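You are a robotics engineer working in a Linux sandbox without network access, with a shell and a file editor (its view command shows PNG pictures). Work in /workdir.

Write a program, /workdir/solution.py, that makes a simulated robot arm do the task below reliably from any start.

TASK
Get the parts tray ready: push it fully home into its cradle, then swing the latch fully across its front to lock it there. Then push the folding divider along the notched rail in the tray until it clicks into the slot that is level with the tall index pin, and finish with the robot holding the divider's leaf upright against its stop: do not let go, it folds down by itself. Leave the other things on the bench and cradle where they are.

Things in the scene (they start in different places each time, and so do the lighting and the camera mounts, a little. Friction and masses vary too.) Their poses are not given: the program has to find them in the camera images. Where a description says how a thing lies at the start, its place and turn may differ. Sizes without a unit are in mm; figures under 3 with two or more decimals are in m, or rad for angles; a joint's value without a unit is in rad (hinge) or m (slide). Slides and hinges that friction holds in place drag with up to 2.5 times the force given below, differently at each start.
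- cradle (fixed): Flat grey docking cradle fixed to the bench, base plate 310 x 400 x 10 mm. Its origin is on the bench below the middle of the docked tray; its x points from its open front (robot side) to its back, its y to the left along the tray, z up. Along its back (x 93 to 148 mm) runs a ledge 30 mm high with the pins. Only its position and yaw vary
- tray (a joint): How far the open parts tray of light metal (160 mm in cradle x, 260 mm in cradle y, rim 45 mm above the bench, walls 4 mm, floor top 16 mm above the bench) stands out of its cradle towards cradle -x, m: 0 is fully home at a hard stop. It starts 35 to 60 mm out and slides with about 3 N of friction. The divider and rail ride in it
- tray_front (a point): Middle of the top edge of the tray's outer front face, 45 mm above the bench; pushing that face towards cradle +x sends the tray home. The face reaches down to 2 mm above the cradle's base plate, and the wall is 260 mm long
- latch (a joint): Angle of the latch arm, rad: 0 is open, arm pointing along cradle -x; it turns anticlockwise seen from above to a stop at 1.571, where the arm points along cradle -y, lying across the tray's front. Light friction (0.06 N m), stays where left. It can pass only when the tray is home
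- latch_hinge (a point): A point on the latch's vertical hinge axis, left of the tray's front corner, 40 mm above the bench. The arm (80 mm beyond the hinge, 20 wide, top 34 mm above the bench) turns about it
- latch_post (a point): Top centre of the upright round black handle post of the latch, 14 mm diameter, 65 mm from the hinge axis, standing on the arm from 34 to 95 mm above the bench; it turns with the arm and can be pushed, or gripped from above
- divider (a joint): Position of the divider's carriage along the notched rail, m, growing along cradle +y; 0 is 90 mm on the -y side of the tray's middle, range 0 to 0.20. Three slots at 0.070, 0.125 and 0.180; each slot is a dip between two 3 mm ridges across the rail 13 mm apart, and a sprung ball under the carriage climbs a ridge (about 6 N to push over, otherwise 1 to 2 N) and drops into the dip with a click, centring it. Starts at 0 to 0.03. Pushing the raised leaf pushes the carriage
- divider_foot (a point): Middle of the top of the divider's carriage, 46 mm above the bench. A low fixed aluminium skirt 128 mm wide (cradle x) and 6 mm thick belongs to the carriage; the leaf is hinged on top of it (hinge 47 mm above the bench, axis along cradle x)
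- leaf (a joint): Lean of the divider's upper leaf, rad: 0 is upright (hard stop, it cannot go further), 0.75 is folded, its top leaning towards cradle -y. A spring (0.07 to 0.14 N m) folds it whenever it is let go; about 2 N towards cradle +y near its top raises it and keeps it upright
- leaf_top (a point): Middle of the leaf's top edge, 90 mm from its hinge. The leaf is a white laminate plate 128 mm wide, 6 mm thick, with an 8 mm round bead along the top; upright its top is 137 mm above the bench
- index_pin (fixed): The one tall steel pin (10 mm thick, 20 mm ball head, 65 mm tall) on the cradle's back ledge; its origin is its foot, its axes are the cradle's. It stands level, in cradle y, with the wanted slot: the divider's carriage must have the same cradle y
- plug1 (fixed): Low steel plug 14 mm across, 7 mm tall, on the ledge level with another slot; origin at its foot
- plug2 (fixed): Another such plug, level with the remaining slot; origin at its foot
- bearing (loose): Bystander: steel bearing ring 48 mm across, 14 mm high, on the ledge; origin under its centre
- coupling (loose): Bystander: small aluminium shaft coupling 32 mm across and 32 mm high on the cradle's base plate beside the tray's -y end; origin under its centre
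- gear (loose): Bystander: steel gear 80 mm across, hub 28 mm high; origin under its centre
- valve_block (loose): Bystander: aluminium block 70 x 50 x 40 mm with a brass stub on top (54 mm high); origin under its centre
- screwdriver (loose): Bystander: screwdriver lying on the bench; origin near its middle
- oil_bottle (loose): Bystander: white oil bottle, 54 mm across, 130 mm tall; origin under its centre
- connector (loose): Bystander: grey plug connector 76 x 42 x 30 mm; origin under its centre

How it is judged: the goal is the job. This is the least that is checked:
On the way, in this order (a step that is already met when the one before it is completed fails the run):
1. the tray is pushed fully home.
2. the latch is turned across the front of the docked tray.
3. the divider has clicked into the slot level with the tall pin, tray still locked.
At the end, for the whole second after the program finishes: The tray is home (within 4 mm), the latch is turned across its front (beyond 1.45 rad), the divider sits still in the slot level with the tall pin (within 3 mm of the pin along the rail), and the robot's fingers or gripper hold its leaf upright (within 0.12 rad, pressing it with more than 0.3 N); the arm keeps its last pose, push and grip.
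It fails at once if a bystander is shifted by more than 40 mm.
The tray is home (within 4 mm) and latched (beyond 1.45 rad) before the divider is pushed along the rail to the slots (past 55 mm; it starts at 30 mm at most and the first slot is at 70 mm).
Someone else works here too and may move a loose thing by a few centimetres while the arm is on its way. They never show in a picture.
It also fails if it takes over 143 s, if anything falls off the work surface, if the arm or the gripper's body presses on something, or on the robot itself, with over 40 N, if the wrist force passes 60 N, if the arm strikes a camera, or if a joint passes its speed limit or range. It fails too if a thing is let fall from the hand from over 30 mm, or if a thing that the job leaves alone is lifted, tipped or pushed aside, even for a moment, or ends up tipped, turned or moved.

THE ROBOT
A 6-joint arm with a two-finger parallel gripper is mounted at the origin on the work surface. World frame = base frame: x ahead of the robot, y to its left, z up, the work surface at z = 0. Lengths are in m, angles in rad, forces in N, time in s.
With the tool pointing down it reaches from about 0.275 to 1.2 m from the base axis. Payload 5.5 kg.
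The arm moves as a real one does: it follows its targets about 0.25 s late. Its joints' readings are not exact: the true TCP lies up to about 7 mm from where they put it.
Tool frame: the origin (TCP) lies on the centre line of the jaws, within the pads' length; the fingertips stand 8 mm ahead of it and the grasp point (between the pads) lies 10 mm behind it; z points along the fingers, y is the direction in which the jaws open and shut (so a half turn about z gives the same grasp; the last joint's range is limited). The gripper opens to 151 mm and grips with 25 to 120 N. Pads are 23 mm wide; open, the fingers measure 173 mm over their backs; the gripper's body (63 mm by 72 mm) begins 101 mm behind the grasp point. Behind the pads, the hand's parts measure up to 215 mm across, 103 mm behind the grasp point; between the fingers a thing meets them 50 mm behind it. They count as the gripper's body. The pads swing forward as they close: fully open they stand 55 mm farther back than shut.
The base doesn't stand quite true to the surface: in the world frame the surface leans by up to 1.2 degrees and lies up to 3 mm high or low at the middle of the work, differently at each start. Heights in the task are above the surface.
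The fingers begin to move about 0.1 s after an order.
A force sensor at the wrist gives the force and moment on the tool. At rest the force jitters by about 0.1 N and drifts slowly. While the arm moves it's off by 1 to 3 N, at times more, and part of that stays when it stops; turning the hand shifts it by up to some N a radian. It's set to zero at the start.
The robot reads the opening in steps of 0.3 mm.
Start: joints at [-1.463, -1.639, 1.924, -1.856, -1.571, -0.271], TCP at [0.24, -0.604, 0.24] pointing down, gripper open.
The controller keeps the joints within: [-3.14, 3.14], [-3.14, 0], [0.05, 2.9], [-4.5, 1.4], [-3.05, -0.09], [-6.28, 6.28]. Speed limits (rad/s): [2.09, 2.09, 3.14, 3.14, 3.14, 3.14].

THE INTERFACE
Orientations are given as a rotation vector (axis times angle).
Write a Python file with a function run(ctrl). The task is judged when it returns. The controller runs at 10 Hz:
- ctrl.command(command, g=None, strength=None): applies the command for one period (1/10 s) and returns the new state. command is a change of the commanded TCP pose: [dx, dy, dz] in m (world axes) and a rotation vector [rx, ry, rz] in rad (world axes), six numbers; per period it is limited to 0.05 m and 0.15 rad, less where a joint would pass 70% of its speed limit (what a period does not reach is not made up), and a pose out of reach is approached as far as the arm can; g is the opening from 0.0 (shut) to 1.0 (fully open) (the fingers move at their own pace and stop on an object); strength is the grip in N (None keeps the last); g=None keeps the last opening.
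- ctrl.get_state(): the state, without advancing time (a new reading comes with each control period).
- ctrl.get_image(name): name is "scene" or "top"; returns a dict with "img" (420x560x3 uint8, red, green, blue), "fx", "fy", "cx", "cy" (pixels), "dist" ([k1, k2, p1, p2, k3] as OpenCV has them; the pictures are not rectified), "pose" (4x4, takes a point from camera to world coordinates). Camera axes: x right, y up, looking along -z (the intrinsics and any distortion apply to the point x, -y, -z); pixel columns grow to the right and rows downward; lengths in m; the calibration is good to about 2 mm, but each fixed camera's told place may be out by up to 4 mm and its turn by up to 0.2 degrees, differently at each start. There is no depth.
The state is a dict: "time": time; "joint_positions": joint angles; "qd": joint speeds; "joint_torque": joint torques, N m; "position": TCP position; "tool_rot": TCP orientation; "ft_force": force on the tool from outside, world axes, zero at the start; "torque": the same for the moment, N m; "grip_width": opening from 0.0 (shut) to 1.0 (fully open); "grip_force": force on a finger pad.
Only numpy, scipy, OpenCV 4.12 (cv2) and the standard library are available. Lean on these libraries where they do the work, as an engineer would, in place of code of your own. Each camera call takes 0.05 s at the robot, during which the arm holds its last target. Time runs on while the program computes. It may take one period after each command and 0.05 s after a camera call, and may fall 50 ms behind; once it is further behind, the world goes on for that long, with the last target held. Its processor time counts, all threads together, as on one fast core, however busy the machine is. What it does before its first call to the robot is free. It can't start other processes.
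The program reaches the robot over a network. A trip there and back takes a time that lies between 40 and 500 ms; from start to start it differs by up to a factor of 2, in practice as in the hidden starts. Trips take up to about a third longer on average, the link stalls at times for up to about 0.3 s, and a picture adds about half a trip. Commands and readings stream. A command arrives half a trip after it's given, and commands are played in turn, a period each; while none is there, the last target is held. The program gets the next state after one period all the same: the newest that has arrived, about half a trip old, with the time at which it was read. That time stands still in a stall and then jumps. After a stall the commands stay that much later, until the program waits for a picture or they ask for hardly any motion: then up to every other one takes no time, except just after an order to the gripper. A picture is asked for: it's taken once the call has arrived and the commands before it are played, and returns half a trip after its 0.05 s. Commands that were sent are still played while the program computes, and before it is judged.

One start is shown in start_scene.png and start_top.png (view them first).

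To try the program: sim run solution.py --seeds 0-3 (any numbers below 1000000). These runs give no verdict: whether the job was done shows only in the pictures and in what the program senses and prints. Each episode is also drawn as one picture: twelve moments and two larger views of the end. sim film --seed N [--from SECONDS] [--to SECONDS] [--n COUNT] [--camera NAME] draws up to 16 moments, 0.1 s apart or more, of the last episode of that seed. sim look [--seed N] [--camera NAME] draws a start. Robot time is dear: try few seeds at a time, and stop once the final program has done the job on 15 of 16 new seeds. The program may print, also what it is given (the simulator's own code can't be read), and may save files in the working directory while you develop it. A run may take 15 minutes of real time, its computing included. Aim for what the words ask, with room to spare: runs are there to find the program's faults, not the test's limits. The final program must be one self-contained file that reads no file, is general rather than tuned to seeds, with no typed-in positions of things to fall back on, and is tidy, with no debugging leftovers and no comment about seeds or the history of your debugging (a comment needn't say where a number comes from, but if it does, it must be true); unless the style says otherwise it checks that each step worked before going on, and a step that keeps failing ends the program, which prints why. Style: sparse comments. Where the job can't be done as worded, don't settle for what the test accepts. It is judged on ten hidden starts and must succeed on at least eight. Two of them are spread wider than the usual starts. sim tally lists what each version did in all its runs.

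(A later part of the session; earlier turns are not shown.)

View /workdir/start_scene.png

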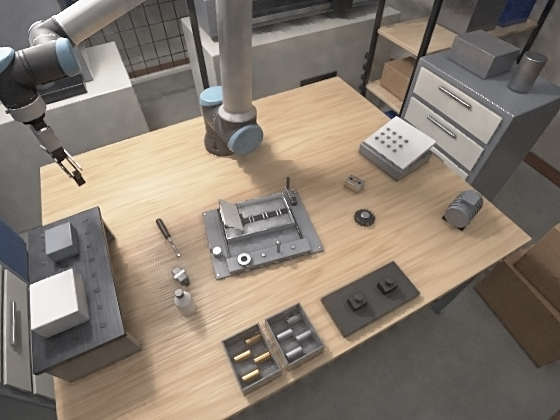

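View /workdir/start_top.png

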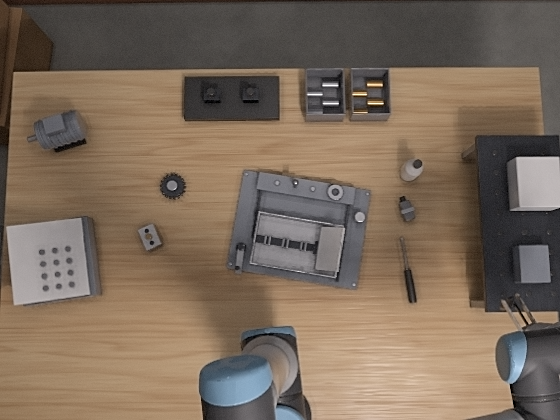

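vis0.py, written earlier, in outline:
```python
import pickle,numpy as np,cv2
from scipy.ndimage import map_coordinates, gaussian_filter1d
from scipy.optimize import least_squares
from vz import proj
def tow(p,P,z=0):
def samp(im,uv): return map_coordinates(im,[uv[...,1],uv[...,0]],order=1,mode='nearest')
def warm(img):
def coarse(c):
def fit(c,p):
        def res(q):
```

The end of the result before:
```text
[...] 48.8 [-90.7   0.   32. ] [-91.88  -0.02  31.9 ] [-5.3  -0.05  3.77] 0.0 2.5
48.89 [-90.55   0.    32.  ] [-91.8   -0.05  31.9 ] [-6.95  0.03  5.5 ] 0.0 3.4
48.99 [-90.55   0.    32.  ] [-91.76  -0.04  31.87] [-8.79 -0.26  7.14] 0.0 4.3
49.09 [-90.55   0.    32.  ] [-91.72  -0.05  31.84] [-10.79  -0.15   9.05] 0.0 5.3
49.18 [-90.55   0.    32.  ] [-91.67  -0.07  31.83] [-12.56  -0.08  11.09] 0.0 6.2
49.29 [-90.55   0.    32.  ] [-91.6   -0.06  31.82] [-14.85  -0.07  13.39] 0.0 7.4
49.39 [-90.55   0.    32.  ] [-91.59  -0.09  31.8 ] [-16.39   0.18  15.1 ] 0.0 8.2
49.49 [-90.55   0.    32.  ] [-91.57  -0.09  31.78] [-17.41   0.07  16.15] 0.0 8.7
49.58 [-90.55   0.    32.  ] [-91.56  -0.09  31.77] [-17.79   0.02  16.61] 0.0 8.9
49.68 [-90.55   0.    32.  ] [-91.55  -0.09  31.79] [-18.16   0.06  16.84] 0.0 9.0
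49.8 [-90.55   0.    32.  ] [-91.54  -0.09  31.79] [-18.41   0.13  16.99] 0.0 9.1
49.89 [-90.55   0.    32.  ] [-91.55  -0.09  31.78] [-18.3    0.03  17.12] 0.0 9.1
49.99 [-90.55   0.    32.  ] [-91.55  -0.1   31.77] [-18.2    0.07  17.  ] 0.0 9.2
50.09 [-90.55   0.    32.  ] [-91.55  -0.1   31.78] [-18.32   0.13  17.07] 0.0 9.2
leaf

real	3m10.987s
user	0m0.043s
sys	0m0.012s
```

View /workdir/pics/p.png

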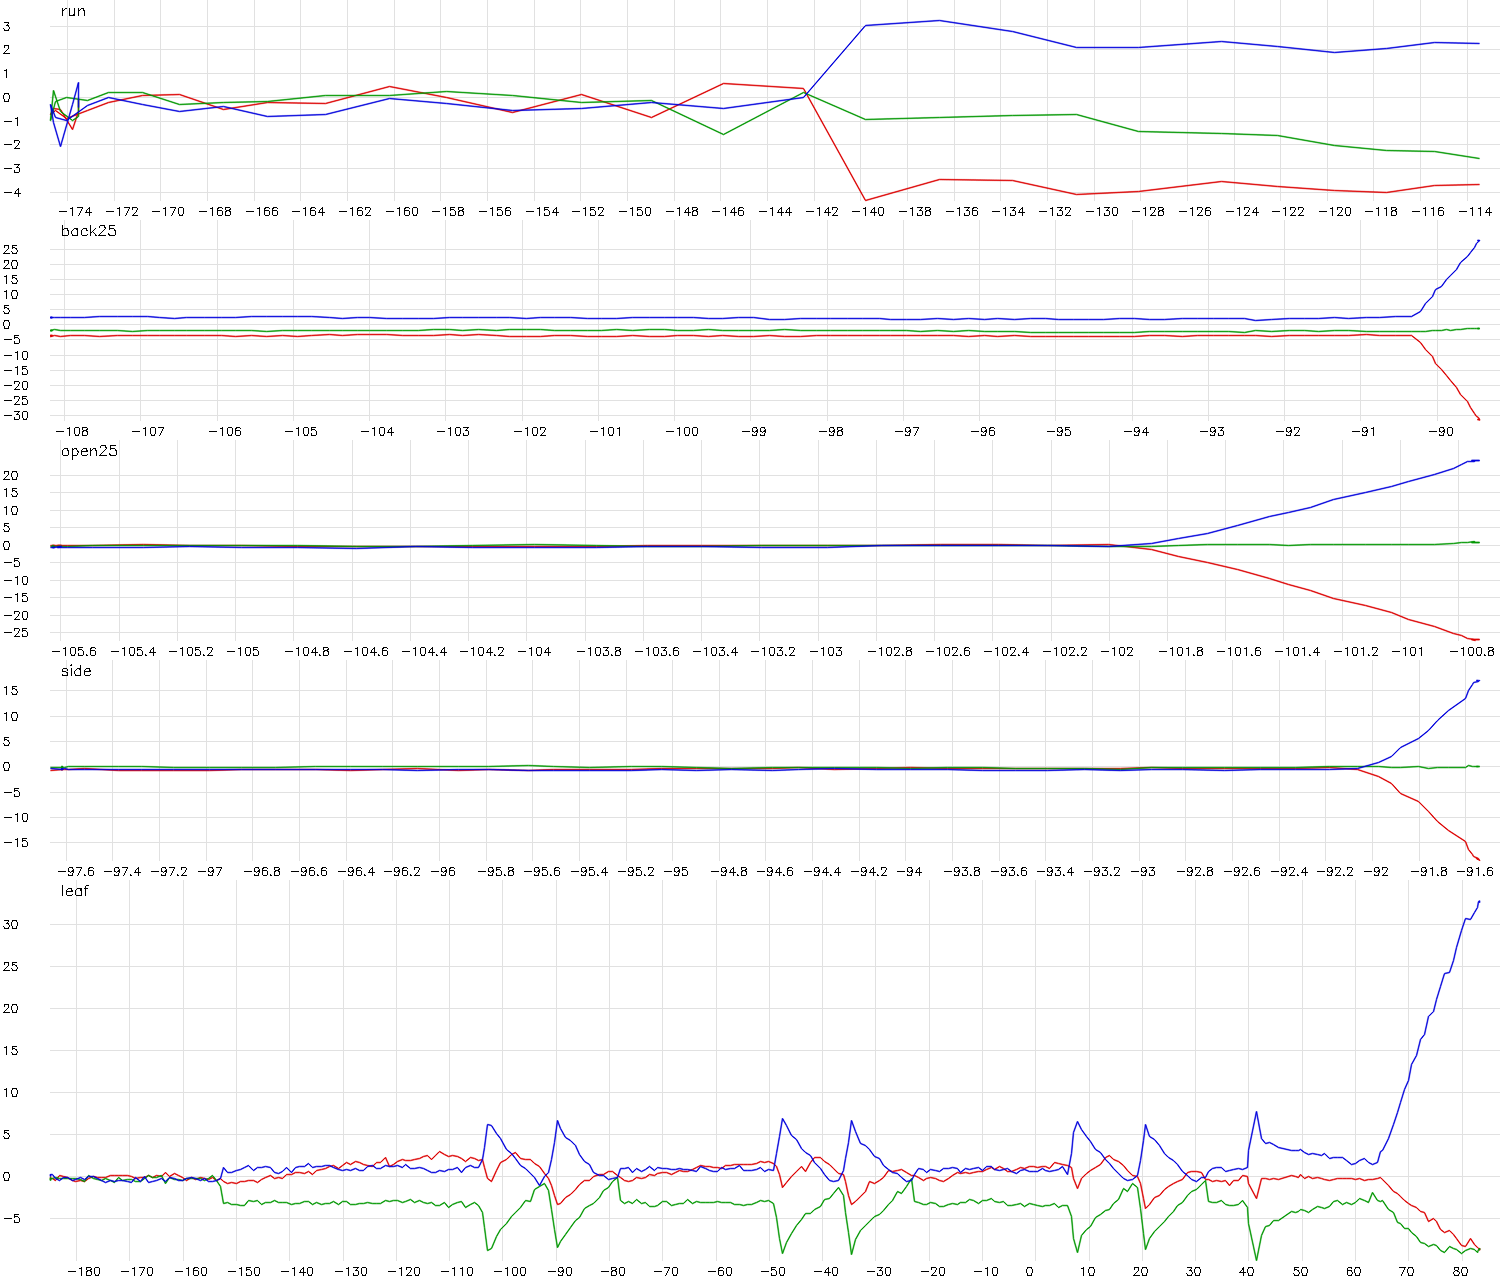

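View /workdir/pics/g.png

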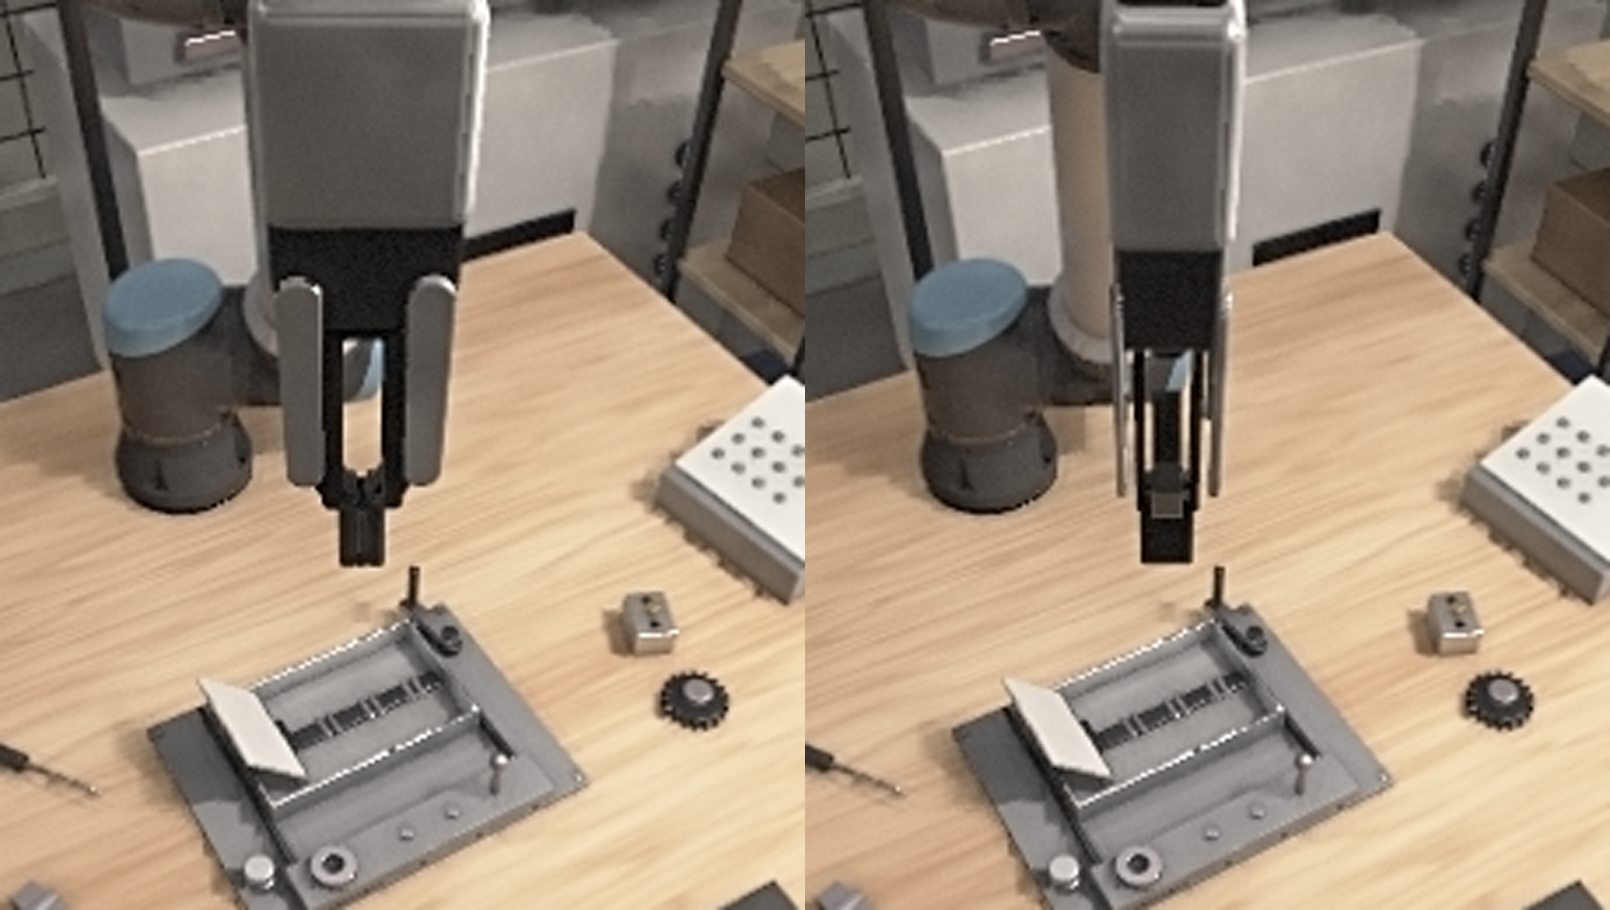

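```bash
cd /workdir; cat > v3.py <<'E'
from vis0 import *
F=pickle.load(open('data/fits.pkl','rb'));rows=[]
for s in (0,3,10):
    t,p,c,p2=F[s];u,v=proj(c,tow(p,np.zeros(3))).astype(int);im=c['img'][v-60:v+60,u-75:u+75];f=im.astype(float)
    a=np.clip(warm(im)*1200+40,0,255);b=np.clip((f[...,0]-f[...,2])*2.5+40,0,255)
    rows.append(np.hstack([im[...,::-1]]+[np.dstack([x]*3).astype(np.uint8) for x in(a,b)]))
cv2.imwrite('pics/p.png',cv2.resize(np.vstack(rows),None,fx=4,fy=4,interpolation=cv2.INTER_NEAREST))
E
python3 v3.py
```

View /workdir/pics/p.png

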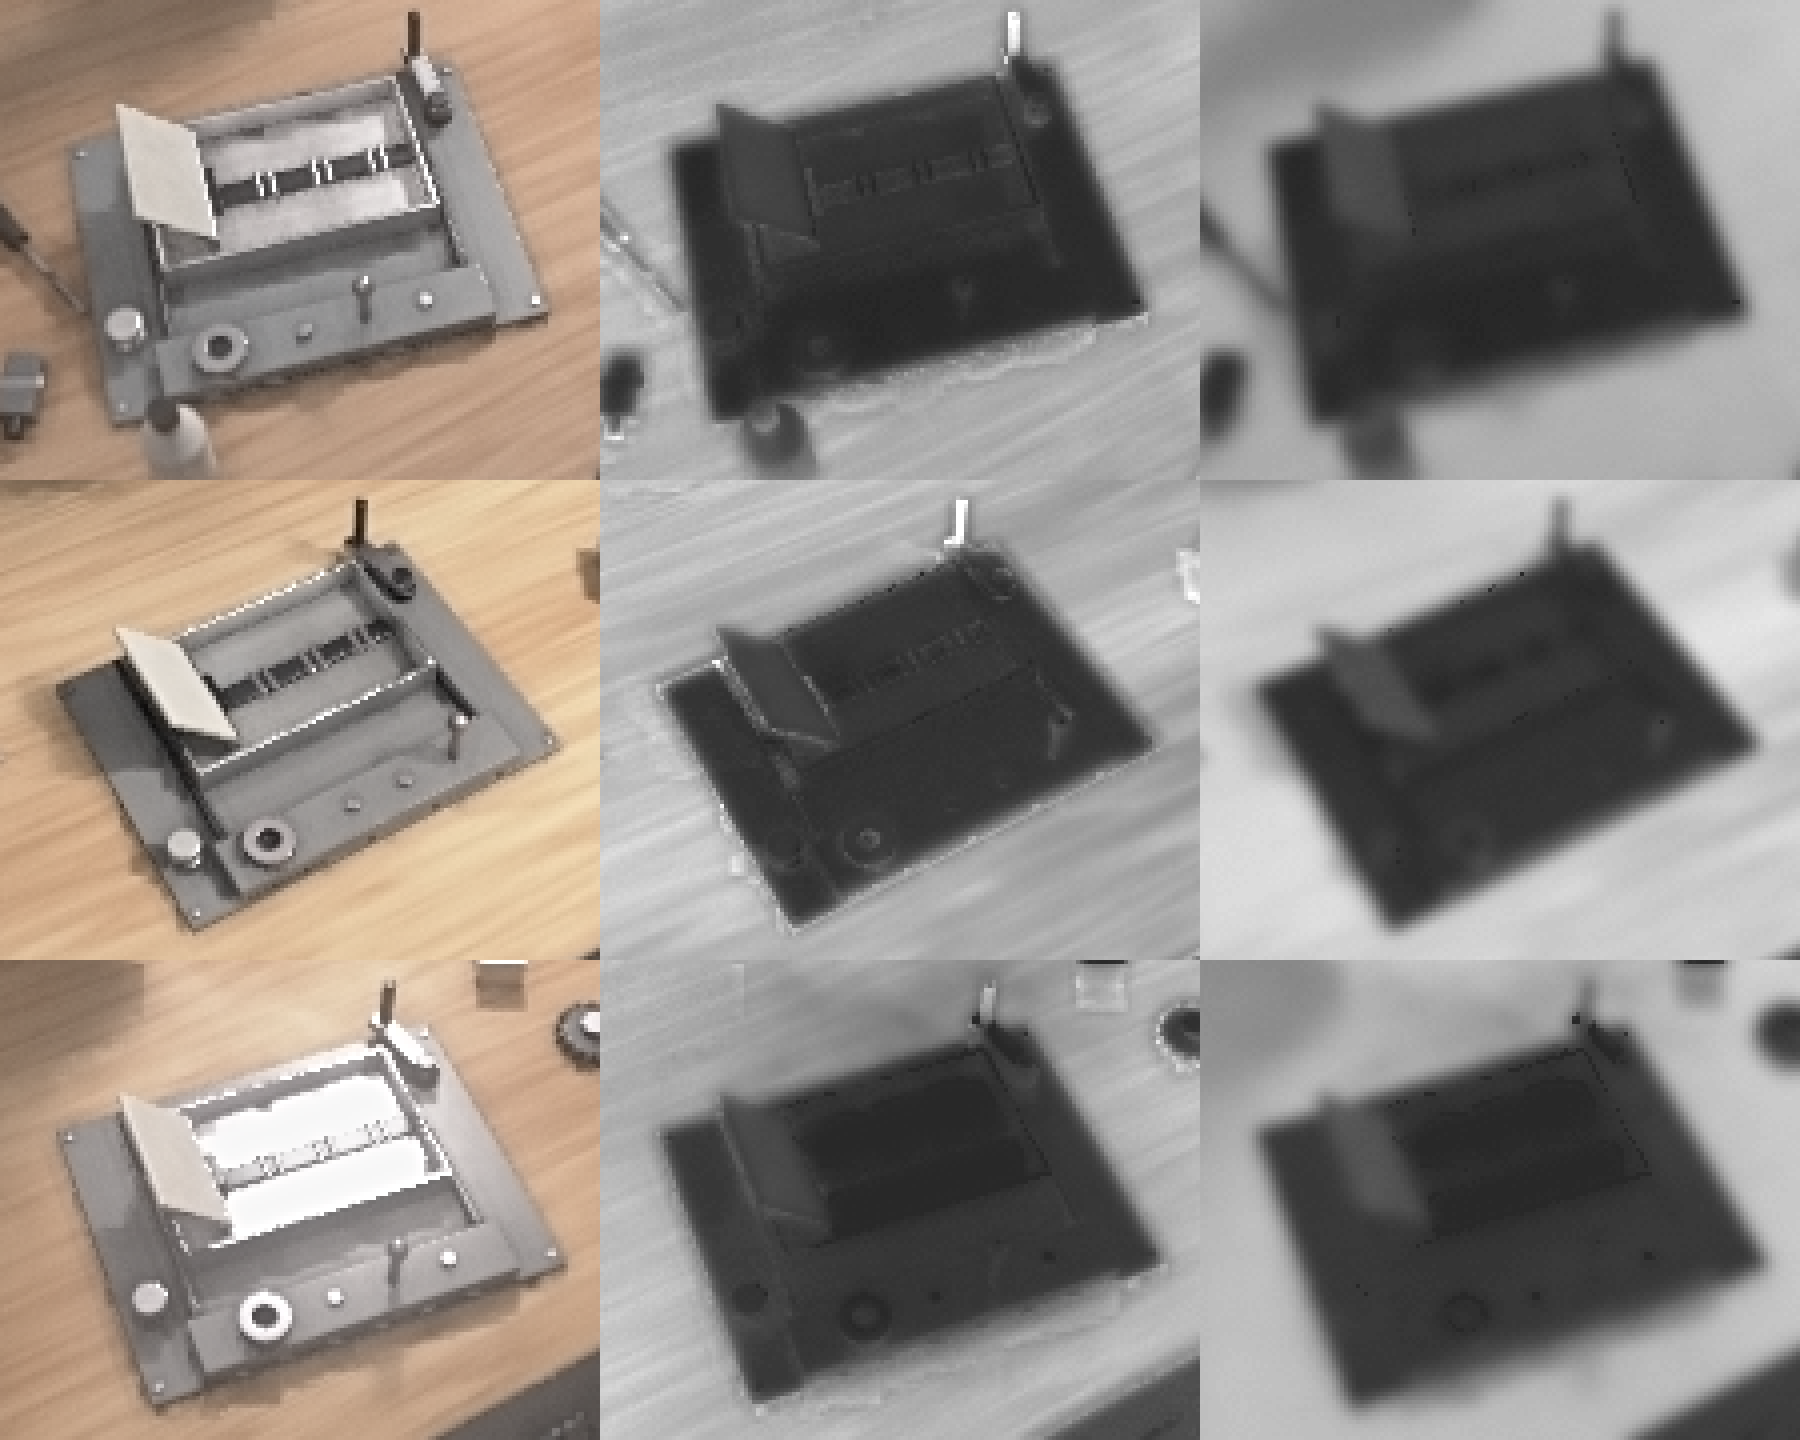

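```bash
cd /workdir; cat > vision.py <<'E'
import cv2
import numpy as np
from scipy.ndimage import gaussian_filter, gaussian_filter1d, map_coordinates
from scipy.optimize import least_squares
from scipy.spatial.transform import Rotation

# Geometry in the cradle frame, m.
PLATE_X, PLATE_Y, PLATE_TOP = (-0.160, 0.150), 0.200, 0.010
TRAY_X, TRAY_Y, RIM_TOP = 0.080, 0.130, 0.045
SLOTS = (-0.020, 0.035, 0.090)
RIDGE_GAP = 0.013
RAIL_ZERO = -0.090
PIN_X, PIN_FOOT, BALL_Z, BALL_R = 0.121, 0.030, 0.086, 0.010
HINGE = np.array([-0.092, 0.164])
POST_ARM, POST_R, POST_TOP = 0.065, 0.007, 0.095
LEAF_X, LEAF_HINGE, LEAF_LEN, BEAD_R, FOLDED = 0.064, 0.047, 0.090, 0.004, 0.75


class StepFailed(Exception):
    pass


def points(x, y, z):
    return np.stack(np.broadcast_arrays(x, y, z), -1).astype(float)


def yaw_matrix(yaw):
    return Rotation.from_euler("z", yaw).as_matrix()


def to_world(pose, p):
    return p @ yaw_matrix(pose[2]).T + [pose[0], pose[1], 0.0]


def post_at(angle):
    return HINGE - POST_ARM * np.stack([np.cos(angle), np.sin(angle)], -1)


class View:
    """One picture, and the cradle's pose (x, y, yaw) as that camera sees it."""

    def __init__(self, shot, pose=(0.0, 0.0, 0.0)):
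        rgb = shot["img"].astype(np.float32)
        self.shot, self.pose = shot, np.array(pose)
        self.warmth = rgb[..., 0] - rgb[..., 2]
        self.shade = np.log(rgb.mean(2) + 20)
        self.eye = np.asarray(shot["pose"])[:3, 3]

    def pixels(self, p):
        s = self.shot
        q = (to_world(self.pose, p) - self.eye) @ np.asarray(s["pose"])[:3, :3] * [1, -1, -1]
        x, y = q[..., 0] / q[..., 2], q[..., 1] / q[..., 2]
        k1, k2, p1, p2, k3 = s["dist"]
        r = x * x + y * y
        k = 1 + r * (k1 + r * (k2 + r * k3))
        u = x * k + 2 * p1 * x * y + p2 * (r + 2 * x * x)
        v = y * k + 2 * p2 * x * y + p1 * (r + 2 * y * y)
        return np.stack([s["fy"] * v + s["cy"], s["fx"] * u + s["cx"]])

    def sample(self, layer, p):
        return map_coordinates(layer, self.pixels(p), order=1, mode="nearest")

    def search_plate(self):
        """Finds a grey rectangle of the plate's size on the wooden bench."""
        cell = 0.005
        grid = points(np.arange(0.15, 1.15, cell)[:, None], np.arange(-0.65, 0.65, cell), PLATE_TOP)
        warmth = self.sample(self.warmth / np.exp(self.shade), grid)
        grey = (warmth < 0.5 * np.percentile(warmth, 65)).astype(np.float32)
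        span = np.arange(-56, 57) * cell
        best = (-1.0,)
        for yaw in np.arange(-0.9, 0.9, 0.04):
            p = points(span[:, None], span, 0) @ yaw_matrix(yaw)
            out = np.maximum(abs(p[..., 0] - np.mean(PLATE_X)) - np.ptp(PLATE_X) / 2, abs(p[..., 1]) - PLATE_Y)
            inside, border = out < 0, (out > 0) & (out < 0.025)
            kernel = inside / inside.sum() - border / border.sum()
            _, score, _, (j, i) = cv2.minMaxLoc(cv2.filter2D(grey, -1, kernel.astype(np.float32)))
            best = max(best, (score, *grid[i, j, :2], yaw))
        if best[0] < 0.6:
            raise StepFailed("the cradle is not to be seen")
        self.pose = np.array(best[1:])

    def fit_plate(self, front_hidden=False):
        """Refines the pose on the colour edge between plate and bench."""
        x = np.linspace(PLATE_X[0] + 0.015, PLATE_X[1] - 0.015, 40)
        y = np.linspace(-PLATE_Y + 0.015, PLATE_Y - 0.015, 50)
        y_front = y[y < -0.15] if front_hidden else y[y < 0.12]
        sides = [(points(x, -PLATE_Y, 0), (0, -1, 0)), (points(x, PLATE_Y, 0), (0, 1, 0)),
                 (points(PLATE_X[0], y_front, 0), (-1, 0, 0)), (points(PLATE_X[1], y, 0), (1, 0, 0))]
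        edge = np.vstack([p for p, _ in sides])
        normal = np.vstack([np.broadcast_to(n, p.shape) for p, n in sides])
        eye = (self.eye - to_world(self.pose, np.zeros(3))) @ yaw_matrix(self.pose[2])
        edge[((eye - edge) * normal).sum(1) < 0, 2] = PLATE_TOP
        for reach in (0.030, 0.015):
            s = np.arange(-reach, reach, 0.0004)
            profile = self.sample(self.warmth, edge[:, None] + s[:, None] * normal[:, None])
            peak = gaussian_filter1d(profile, 6, axis=1, order=1).argmax(1)
            found = to_world(self.pose, edge + s[peak, None] * normal)

            def misfit(pose):
                return ((found - to_world(pose, edge)) * (normal @ yaw_matrix(pose[2]).T)).sum(1)

            self.pose = least_squares(misfit, self.pose, loss="soft_l1", f_scale=0.001).x
        return misfit(self.pose)

    def step(self, p, across):
        """Brightness step across an edge."""
        return self.sample(self.shade, p + across) - self.sample(self.shade, p - across)

    def line(self, p, across):
        """How much brighter a thin line is than its two sides."""
        side = self.sample(self.shade, p + across) + self.sample(self.shade, p - across)
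        return self.sample(self.shade, p) - side / 2


def tray_offset(top):
    """How far the tray stands out, from its bright rim and dark rail."""
    out = np.arange(-0.010, 0.080, 0.0005)[:, None]
    y = np.linspace(-0.050, 0.115, 40)
    score = sum(top.line(points(x - out, y, RIM_TOP), [0.004, 0, 0]).mean(1)
                for x in (TRAY_X - 0.002, 0.002 - TRAY_X))
    score += 0.5 * abs(sum(sign * top.step(points(sign * 0.011 - out, y, 0.022), [0.003, 0, 0]).mean(1)
                           for sign in (1, -1)))
    return out[score.argmax(), 0]


def divider_position(views, tray):
    """Cradle y of the carriage, from the outline of the folded leaf."""
    y = RAIL_ZERO + np.arange(-0.006, 0.046, 0.0005)[:, None]
    x = np.linspace(-0.055, 0.055, 25) - tray
    score = 0
    for view in views:
        for length in (0.0, LEAF_LEN + 0.002):
            edge = points(x, y - length * np.sin(FOLDED) + (0.003 if length == 0 else 0), LEAF_HINGE + length * np.cos(FOLDED))
            score = score + np.sqrt(abs(view.step(edge, [0, 0.003, 0]))).mean(1)
    return y[score.argmax(), 0]


def pin_scores(views):
    """For each slot, how much stands out from the ledge where a tall pin would show."""
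    scores = np.zeros(len(SLOTS))
    for view in views:
        detail = gaussian_filter(abs(gaussian_filter(view.shade, 0.6) - gaussian_filter(view.shade, 2.0)), 0.7)
        z = np.linspace(0.065, BALL_Z + 0.005, 8)
        slack = np.linspace(-0.005, 0.005, 5)
        seen = np.array([view.sample(detail, points(PIN_X, y + slack[:, None], z)).mean(1).max() for y in SLOTS])
        scores += seen / seen.sum()
    return scores / len(views)


def latch_angle(scene):
    """From the black post, which the scene camera sees from the side."""
    angle = np.arange(-0.3, 1.9, 0.01)
    post = post_at(angle)
    p = points(post[:, :1], post[:, 1:], np.linspace(0.050, POST_TOP - 0.005, 12))
    across = np.asarray(scene.shot["pose"])[:3, 0] @ yaw_matrix(scene.pose[2]) * 0.012
    dark = np.minimum(scene.sample(scene.shade, p + across), scene.sample(scene.shade, p - across)) - scene.sample(scene.shade, p)
    return angle[dark.mean(1).argmax()]
E
cat > tv.py <<'E'
from vision import *
import pickle,time
np.set_printoptions(precision=2,suppress=True,linewidth=200)
tiles=[];V=[]
def rect(v,z,xr=(.16,-.22),yr=(.21,-.21),r=.0005):
    uv=v.pixels(points(np.arange(*xr,-r)[:,None],np.arange(*yr,-r),z)).astype(np.float32)
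    return cv2.remap(v.shot['img'],uv[1],uv[0],cv2.INTER_CUBIC)
for s in range(24):
    d=pickle.load(open(f'data/s{s}.pkl','rb'));t0=time.process_time()
    t=View(d['top'][0]);t.search_plate();r=t.fit_plate();c=View(d['scene'][0],t.pose);r2=c.fit_plate(True)
    tr=tray_offset(t);dv=divider_position([t,c],tr);la=latch_angle(c)
    print(s,(c.pose-t.pose)*1e3,np.array([np.median(r),np.median(abs(r)),np.median(r2),np.median(abs(r2))])*1e3,'tray %.1f div %.1f %.1f %.1f latch %.2f'%(tr*1e3,dv*1e3+90,divider_position([t],tr)*1e3+90,divider_position([c],tr)*1e3+90,la),pin_scores([t]),pin_scores([c]),round(time.process_time()-t0,2))
    V.append((t,c))
    row=[]
    for v in(t,c):
        o=v.pixels(np.zeros(3)).astype(int);im=cv2.resize(v.shot['img'][o[0]-65:o[0]+65,o[1]-75:o[1]+75],None,fx=3,fy=3,interpolation=cv2.INTER_CUBIC)[...,::-1].copy()
        P=[(a*.08-tr,b*.13,.045) for a in(1,-1) for b in(1,-1)]+[(a*.064-tr,dv-l*np.sin(.75),.047+l*np.cos(.75)) for a in(1,-1) for l in(0,.09)]+[(*post_at(la),.095),(*HINGE,.04),(PIN_X,SLOTS[pin_scores([t,c]).argmax()],BALL_Z)]
        for q in v.pixels(np.array(P)).T: cv2.circle(im,(int((q[1]-o[1]+75.5)*3),int((q[0]-o[0]+65.5)*3)),2,(0,0,255),-1)
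        row.append(im)
    tiles.append(np.hstack(row))
for k in range(3): cv2.imwrite(f'pics/o{k}.png',np.vstack([np.hstack(tiles[k*8+i*2:k*8+i*2+2]) for i in range(4)]))
im=np.hstack([np.mean([rect(v[k],.04,(-.06,-.2),(.21,.1),.0002) for v in V],0) for k in(0,1)]).astype(np.uint8)[...,::-1].copy()
for k in(0,1):cv2.drawMarker(im,(int((.21-HINGE[1])/.0002)+k*550,int((-.06-HINGE[0])/.0002)),(0,0,255),0,20)
cv2.imwrite('pics/p.png',im)
E
python3 tv.py
```

View /workdir/pics/o1.png

View /workdir/pics/p.png

```text
0 [-9.52  0.15 -3.73] [1.   1.02 1.67 2.07] tray 49.5 div 11.5 11.0 11.5 latch 0.11 [0.12 0.74 0.14] [0.15 0.74 0.1 ] 1.38
1 [ 7.56 -9.63 -3.73] [ 0.57  0.58 -0.28  0.87] tray 41.0 div 22.0 21.5 -6.0 latch 0.10 [0.74 0.14 0.12] [0.63 0.05 0.31] 1.18
2 [-6.12  4.55  8.39] [1.   1.   0.14 0.58] tray 53.5 div 5.5 5.5 5.0 latch 0.13 [0.17 0.73 0.1 ] [0.11 0.66 0.22] 1.31
3 [-1.52  1.13  7.47] [ 0.62  0.62 -0.49  0.73] tray 52.5 div 9.0 8.5 9.0 latch 0.18 [0.1  0.14 0.76] [0.13 0.16 0.72] 1.26
4 [-7.09 -3.06 -3.23] [0.58 0.6  1.11 1.3 ] tray 59.0 div 18.0 18.0 19.0 latch 0.08 [0.67 0.09 0.24] [0.75 0.13 0.13] 1.33
5 [ 2.47 -3.57  6.22] [0.53 0.57 1.16 1.56] tray 48.0 div 0.5 0.5 0.5 latch 0.26 [0.1  0.75 0.16] [0.07 0.56 0.36] 1.33
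6 [ 2.13  2.86 -1.94] [0.6  0.61 0.19 0.99] tray 41.0 div 12.0 12.0 12.5 latch 0.31 [0.15 0.64 0.21] [0.15 0.5  0.35] 1.13
7 [-9.12  6.85  7.29] [1.05 1.05 1.11 1.27] tray 51.5 div 3.5 4.0 3.5 latch 0.30 [0.18 0.24 0.58] [0.12 0.26 0.62] 1.03
8 [ 6.42  0.61 -1.49] [ 0.84  0.86 -0.99  1.34] tray 50.5 div 19.5 19.5 19.5 latch 0.19 [0.18 0.68 0.14] [0.12 0.45 0.43] 1.01
9 [-5.89  1.57  1.86] [ 0.58  0.59 -0.39  0.79] tray 53.0 div 24.0 23.5 25.0 latch 0.07 [0.75 0.13 0.11] [0.46 0.06 0.48] 0.79
10 [ 4.9   2.7  -2.13] [0.59 0.6  1.05 1.41] tray 39.5 div 6.0 5.5 6.0 latch 0.31 [0.16 0.74 0.11] [0.14 0.65 0.21] 0.78
11 [ 3.07 -2.06  0.45] [ 0.54  0.59 -0.67  0.83] tray 57.0 div 29.0 29.5 27.5 latch 0.18 [0.15 0.17 0.68] [0.12 0.17 0.71] 0.79
12 [ 2.21 -5.18 -0.28] [ 0.6   0.6  -1.08  1.12] tray 59.5 div 6.0 5.5 6.0 latch 0.05 [0.76 0.09 0.15] [0.54 0.09 0.37] 0.83
13 [-9.77 -4.01  1.15] [0.99 0.99 0.19 0.62] tray 56.0 div 7.5 7.5 7.5 latch 0.14 [0.77 0.11 0.11] [0.63 0.11 0.26] 0.83
14 [-0.27 -0.31 -1.39] [ 1.    1.   -0.58  0.65] tray 60.5 div 14.0 13.5 14.0 latch 0.10 [0.17 0.66 0.17] [0.13 0.52 0.35] 0.83
15 [ 2.74 -2.88  4.15] [ 0.55  0.59 -0.18  0.59] tray 49.5 div 7.5 7.5 8.0 latch 0.27 [0.17 0.71 0.12] [0.16 0.7  0.15] 0.8
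16 [6.02 6.77 0.81] [ 0.98  0.98 -0.25  0.6 ] tray 39.5 div 8.5 8.5 8.5 latch 0.08 [0.68 0.18 0.14] [0.6  0.13 0.27] 0.85
17 [11.1  -6.87  5.49] [0.62 0.63 0.59 1.03] tray 51.5 div 4.5 4.0 4.5 latch 0.02 [0.09 0.14 0.76] [0.1  0.09 0.81] 0.99
18 [ 1.81 -1.05  4.64] [0.59 0.6  0.23 1.01] tray 53.5 div 17.5 17.5 19.0 latch 0.17 [0.15 0.14 0.71] [0.09 0.14 0.77] 0.82
19 [-13.15  -0.33   8.31] [0.99 0.99 0.75 0.93] tray 47.0 div 25.5 26.0 25.0 latch 0.18 [0.74 0.11 0.15] [0.52 0.08 0.4 ] 0.96
20 [ 2.5   1.47 -0.48] [ 0.96  0.96 -1.21  1.4 ] tray 37.0 div 4.0 4.0 3.5 latch 0.08 [0.13 0.73 0.14] [0.13 0.42 0.46] 0.87
21 [-6.19 -4.15 -4.06] [0.92 0.94 0.16 0.58] tray 39.0 div 11.5 10.5 11.0 latch 0.28 [0.27 0.3  0.43] [0.1  0.17 0.73] 0.83
22 [-2.8   2.85 -2.12] [ 0.62  0.64 -0.11  0.55] tray 44.5 div 12.0 12.0 12.5 latch 0.30 [0.21 0.57 0.22] [0.27 0.54 0.2 ] 0.9
23 [-4.27  1.84  3.13] [ 0.94  0.94 -0.03  0.61] tray 53.0 div 22.5 22.5 23.0 latch 0.16 [0.2  0.16 0.63] [0.12 0.12 0.77] 0.99
```

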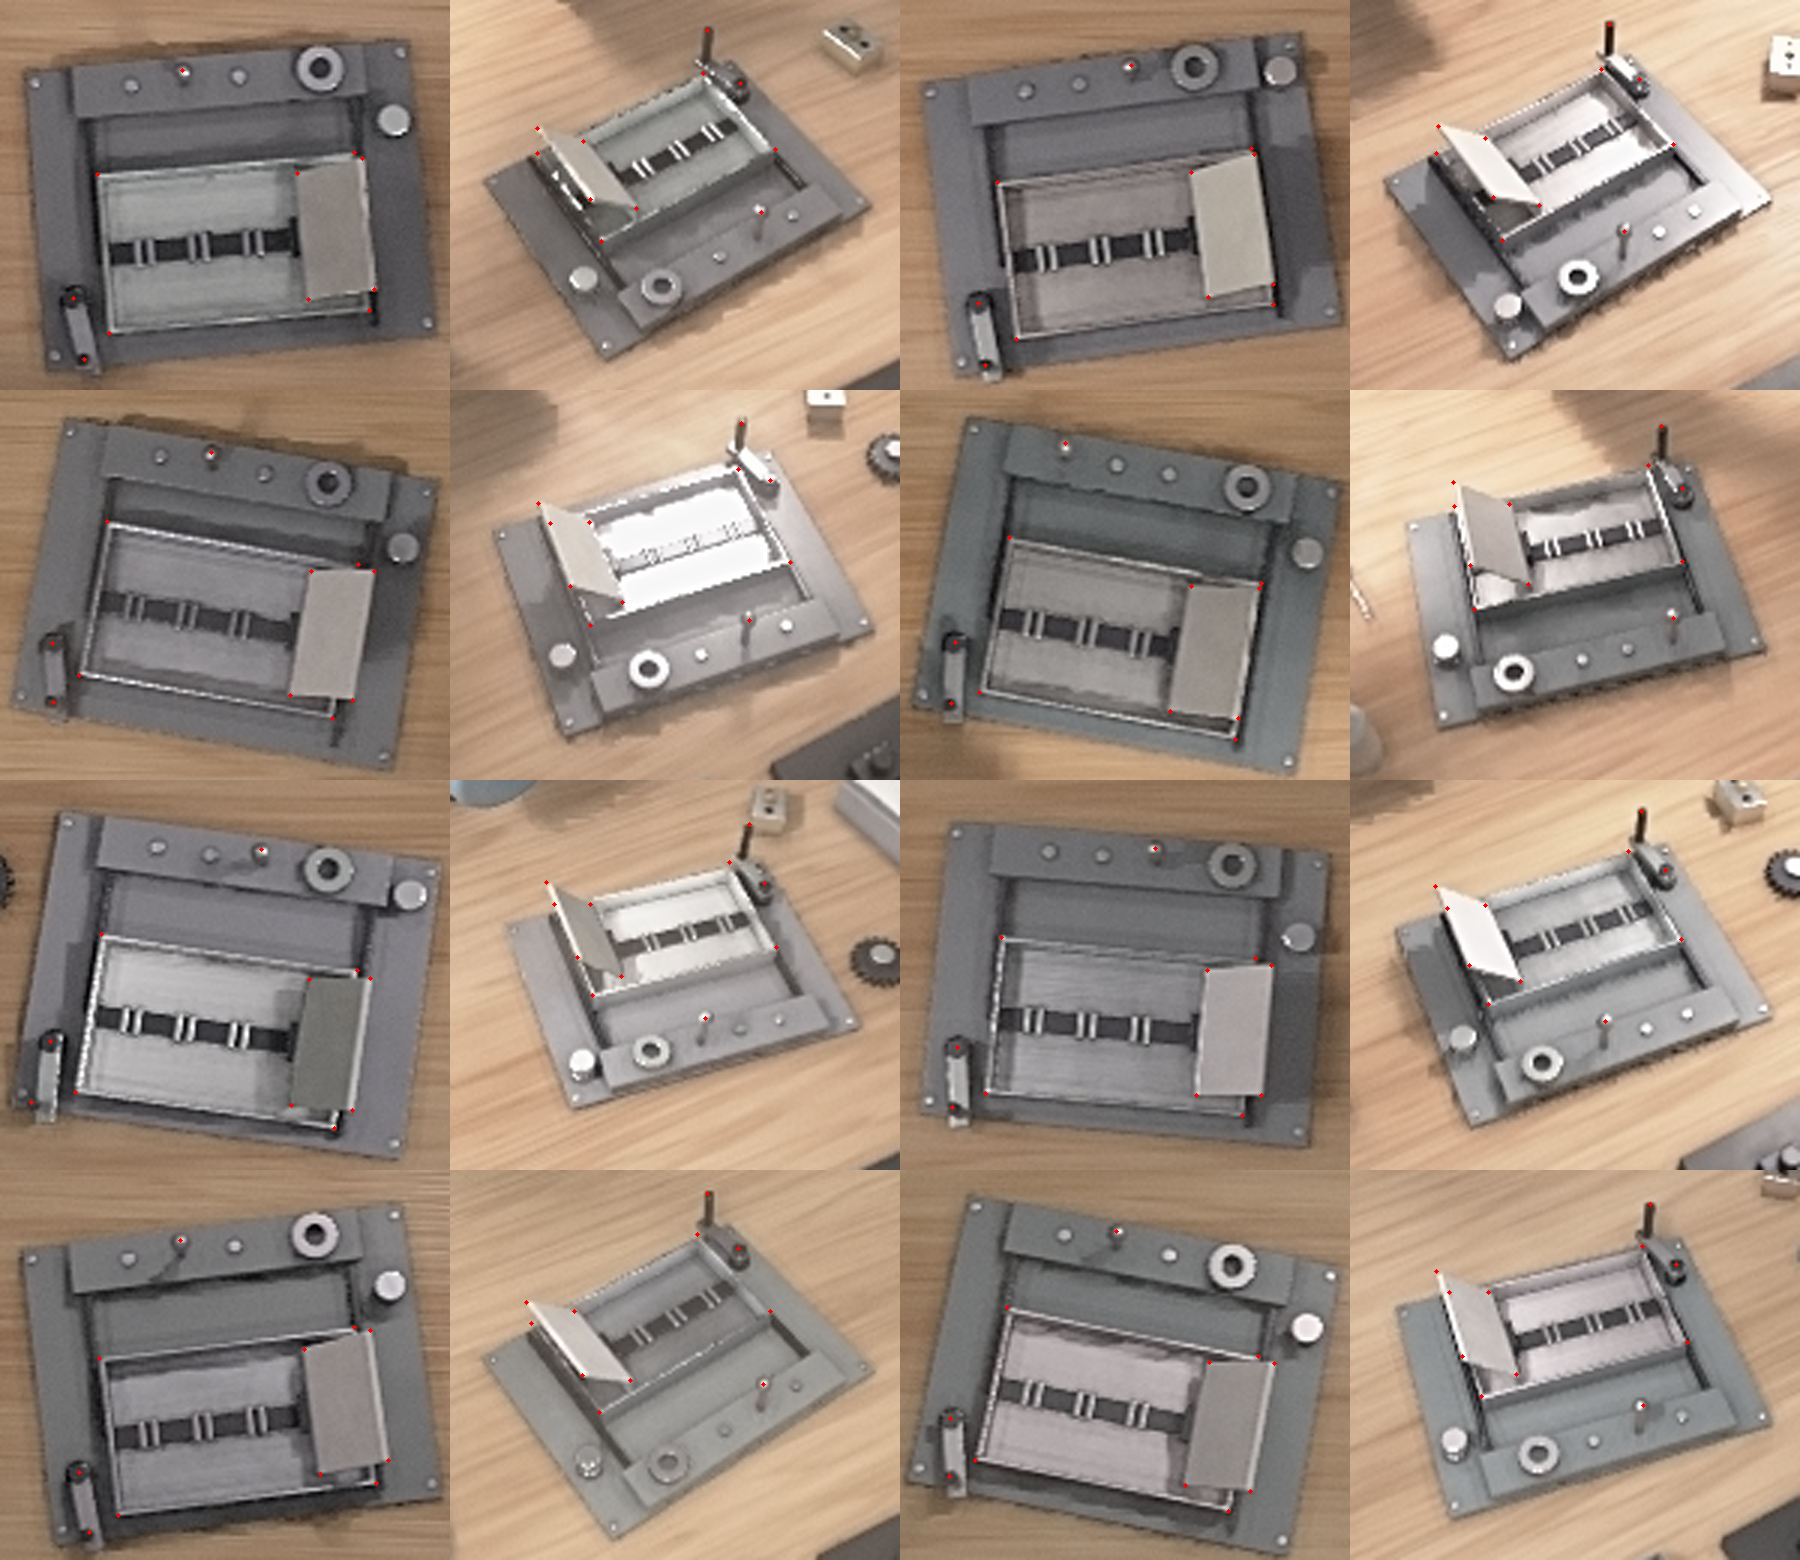

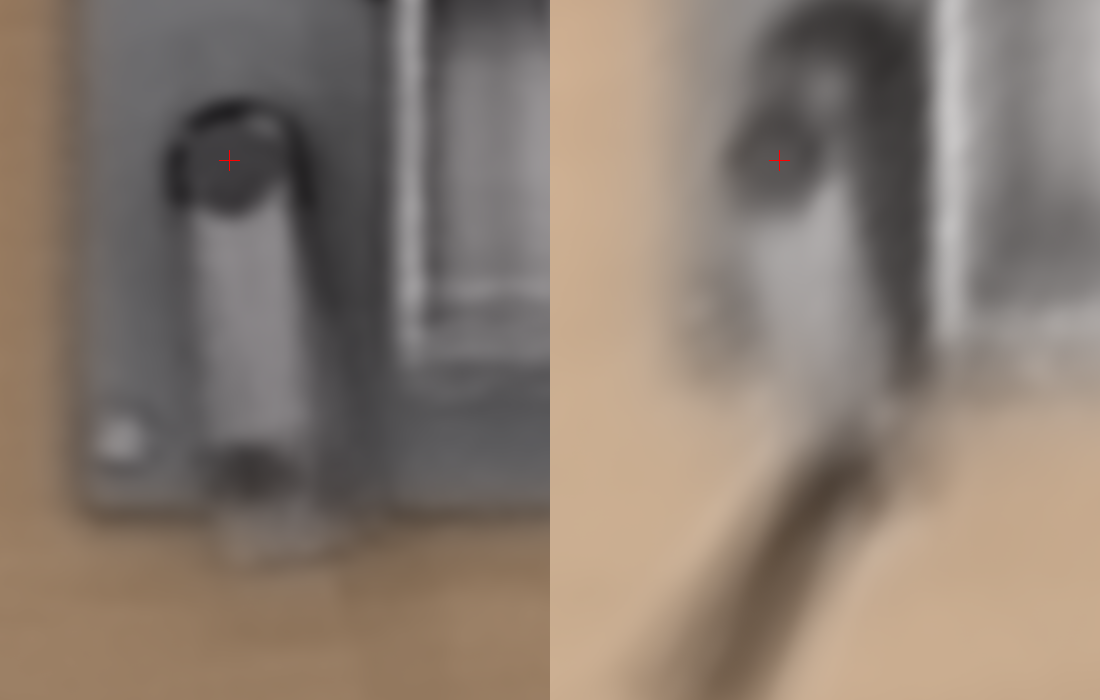

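```bash
cd /workdir; python3 - <<'E'
s=open('vision.py').read()
s=s[:s.index('def latch_angle')]+'''def latch_angle(top):
    """From the two edges of the latch arm and the black post on it."""
    angle = np.arange(-0.3, 1.8, 0.01)[:, None]
    along = points(-np.cos(angle), -np.sin(angle), 0)
    across = points(np.sin(angle), -np.cos(angle), 0)
    arm = [*HINGE, 0.034] + np.linspace(0.018, 0.055, 14)[:, None] * along
    edges = sum(np.sqrt(abs(top.step(arm + side * 0.010 * across, 0.003 * across)).mean(1)) for side in (1, -1))
    post = [*HINGE, POST_TOP] + POST_ARM * along
    dark = -top.line(post, 0.011 * along)[:, 0]
    return angle[(edges + dark).argmax(), 0]
'''
open('vision.py','w').write(s)
t=open('tv.py').read().replace('latch_angle(c)','latch_angle(t)')
t+='''
acc=[]
for t,c in V:
    y=SLOTS[pin_scores([t,c]).argmax()];row=[]
    for v,P in((c,points(PIN_X,y+np.arange(-.03,.03,.0002),np.arange(.13,.01,-.0002)[:,None])),(t,points(PIN_X+np.arange(.06,-.06,-.0002)[:,None],y+np.arange(.03,-.03,-.0002),.09))):
        g=v.sample(v.shade,P);row.append(g-np.median(g))
    acc.append(np.hstack(row))
im=np.hstack([np.mean(acc,0)*200+128,np.std(acc,0)*500]).clip(0,255).astype(np.uint8)
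for z in range(20,130,10):cv2.putText(im,str(z),(0,(130-z)*5+4),0,.4,255)
cv2.imwrite('pics/p.png',im)
'''
open('tv.py','w').write(t)
E
python3 tv.py | grep -o 'latch [-0-9.]*' | tr '\n' ' '
```

View /workdir/pics/p.png

```text
latch 0.07 latch 0.08 latch 0.10 latch 0.19 latch 0.01 latch 0.22 latch 0.19 latch 0.31 latch 0.15 latch 0.06 latch 0.27 latch 0.15 latch 0.12 latch 0.13 latch 0.06 latch 0.30 latch 0.12 latch -0.01 latch 0.17 latch 0.26 latch 0.08 latch 0.23 latch 0.22 latch 0.17
```

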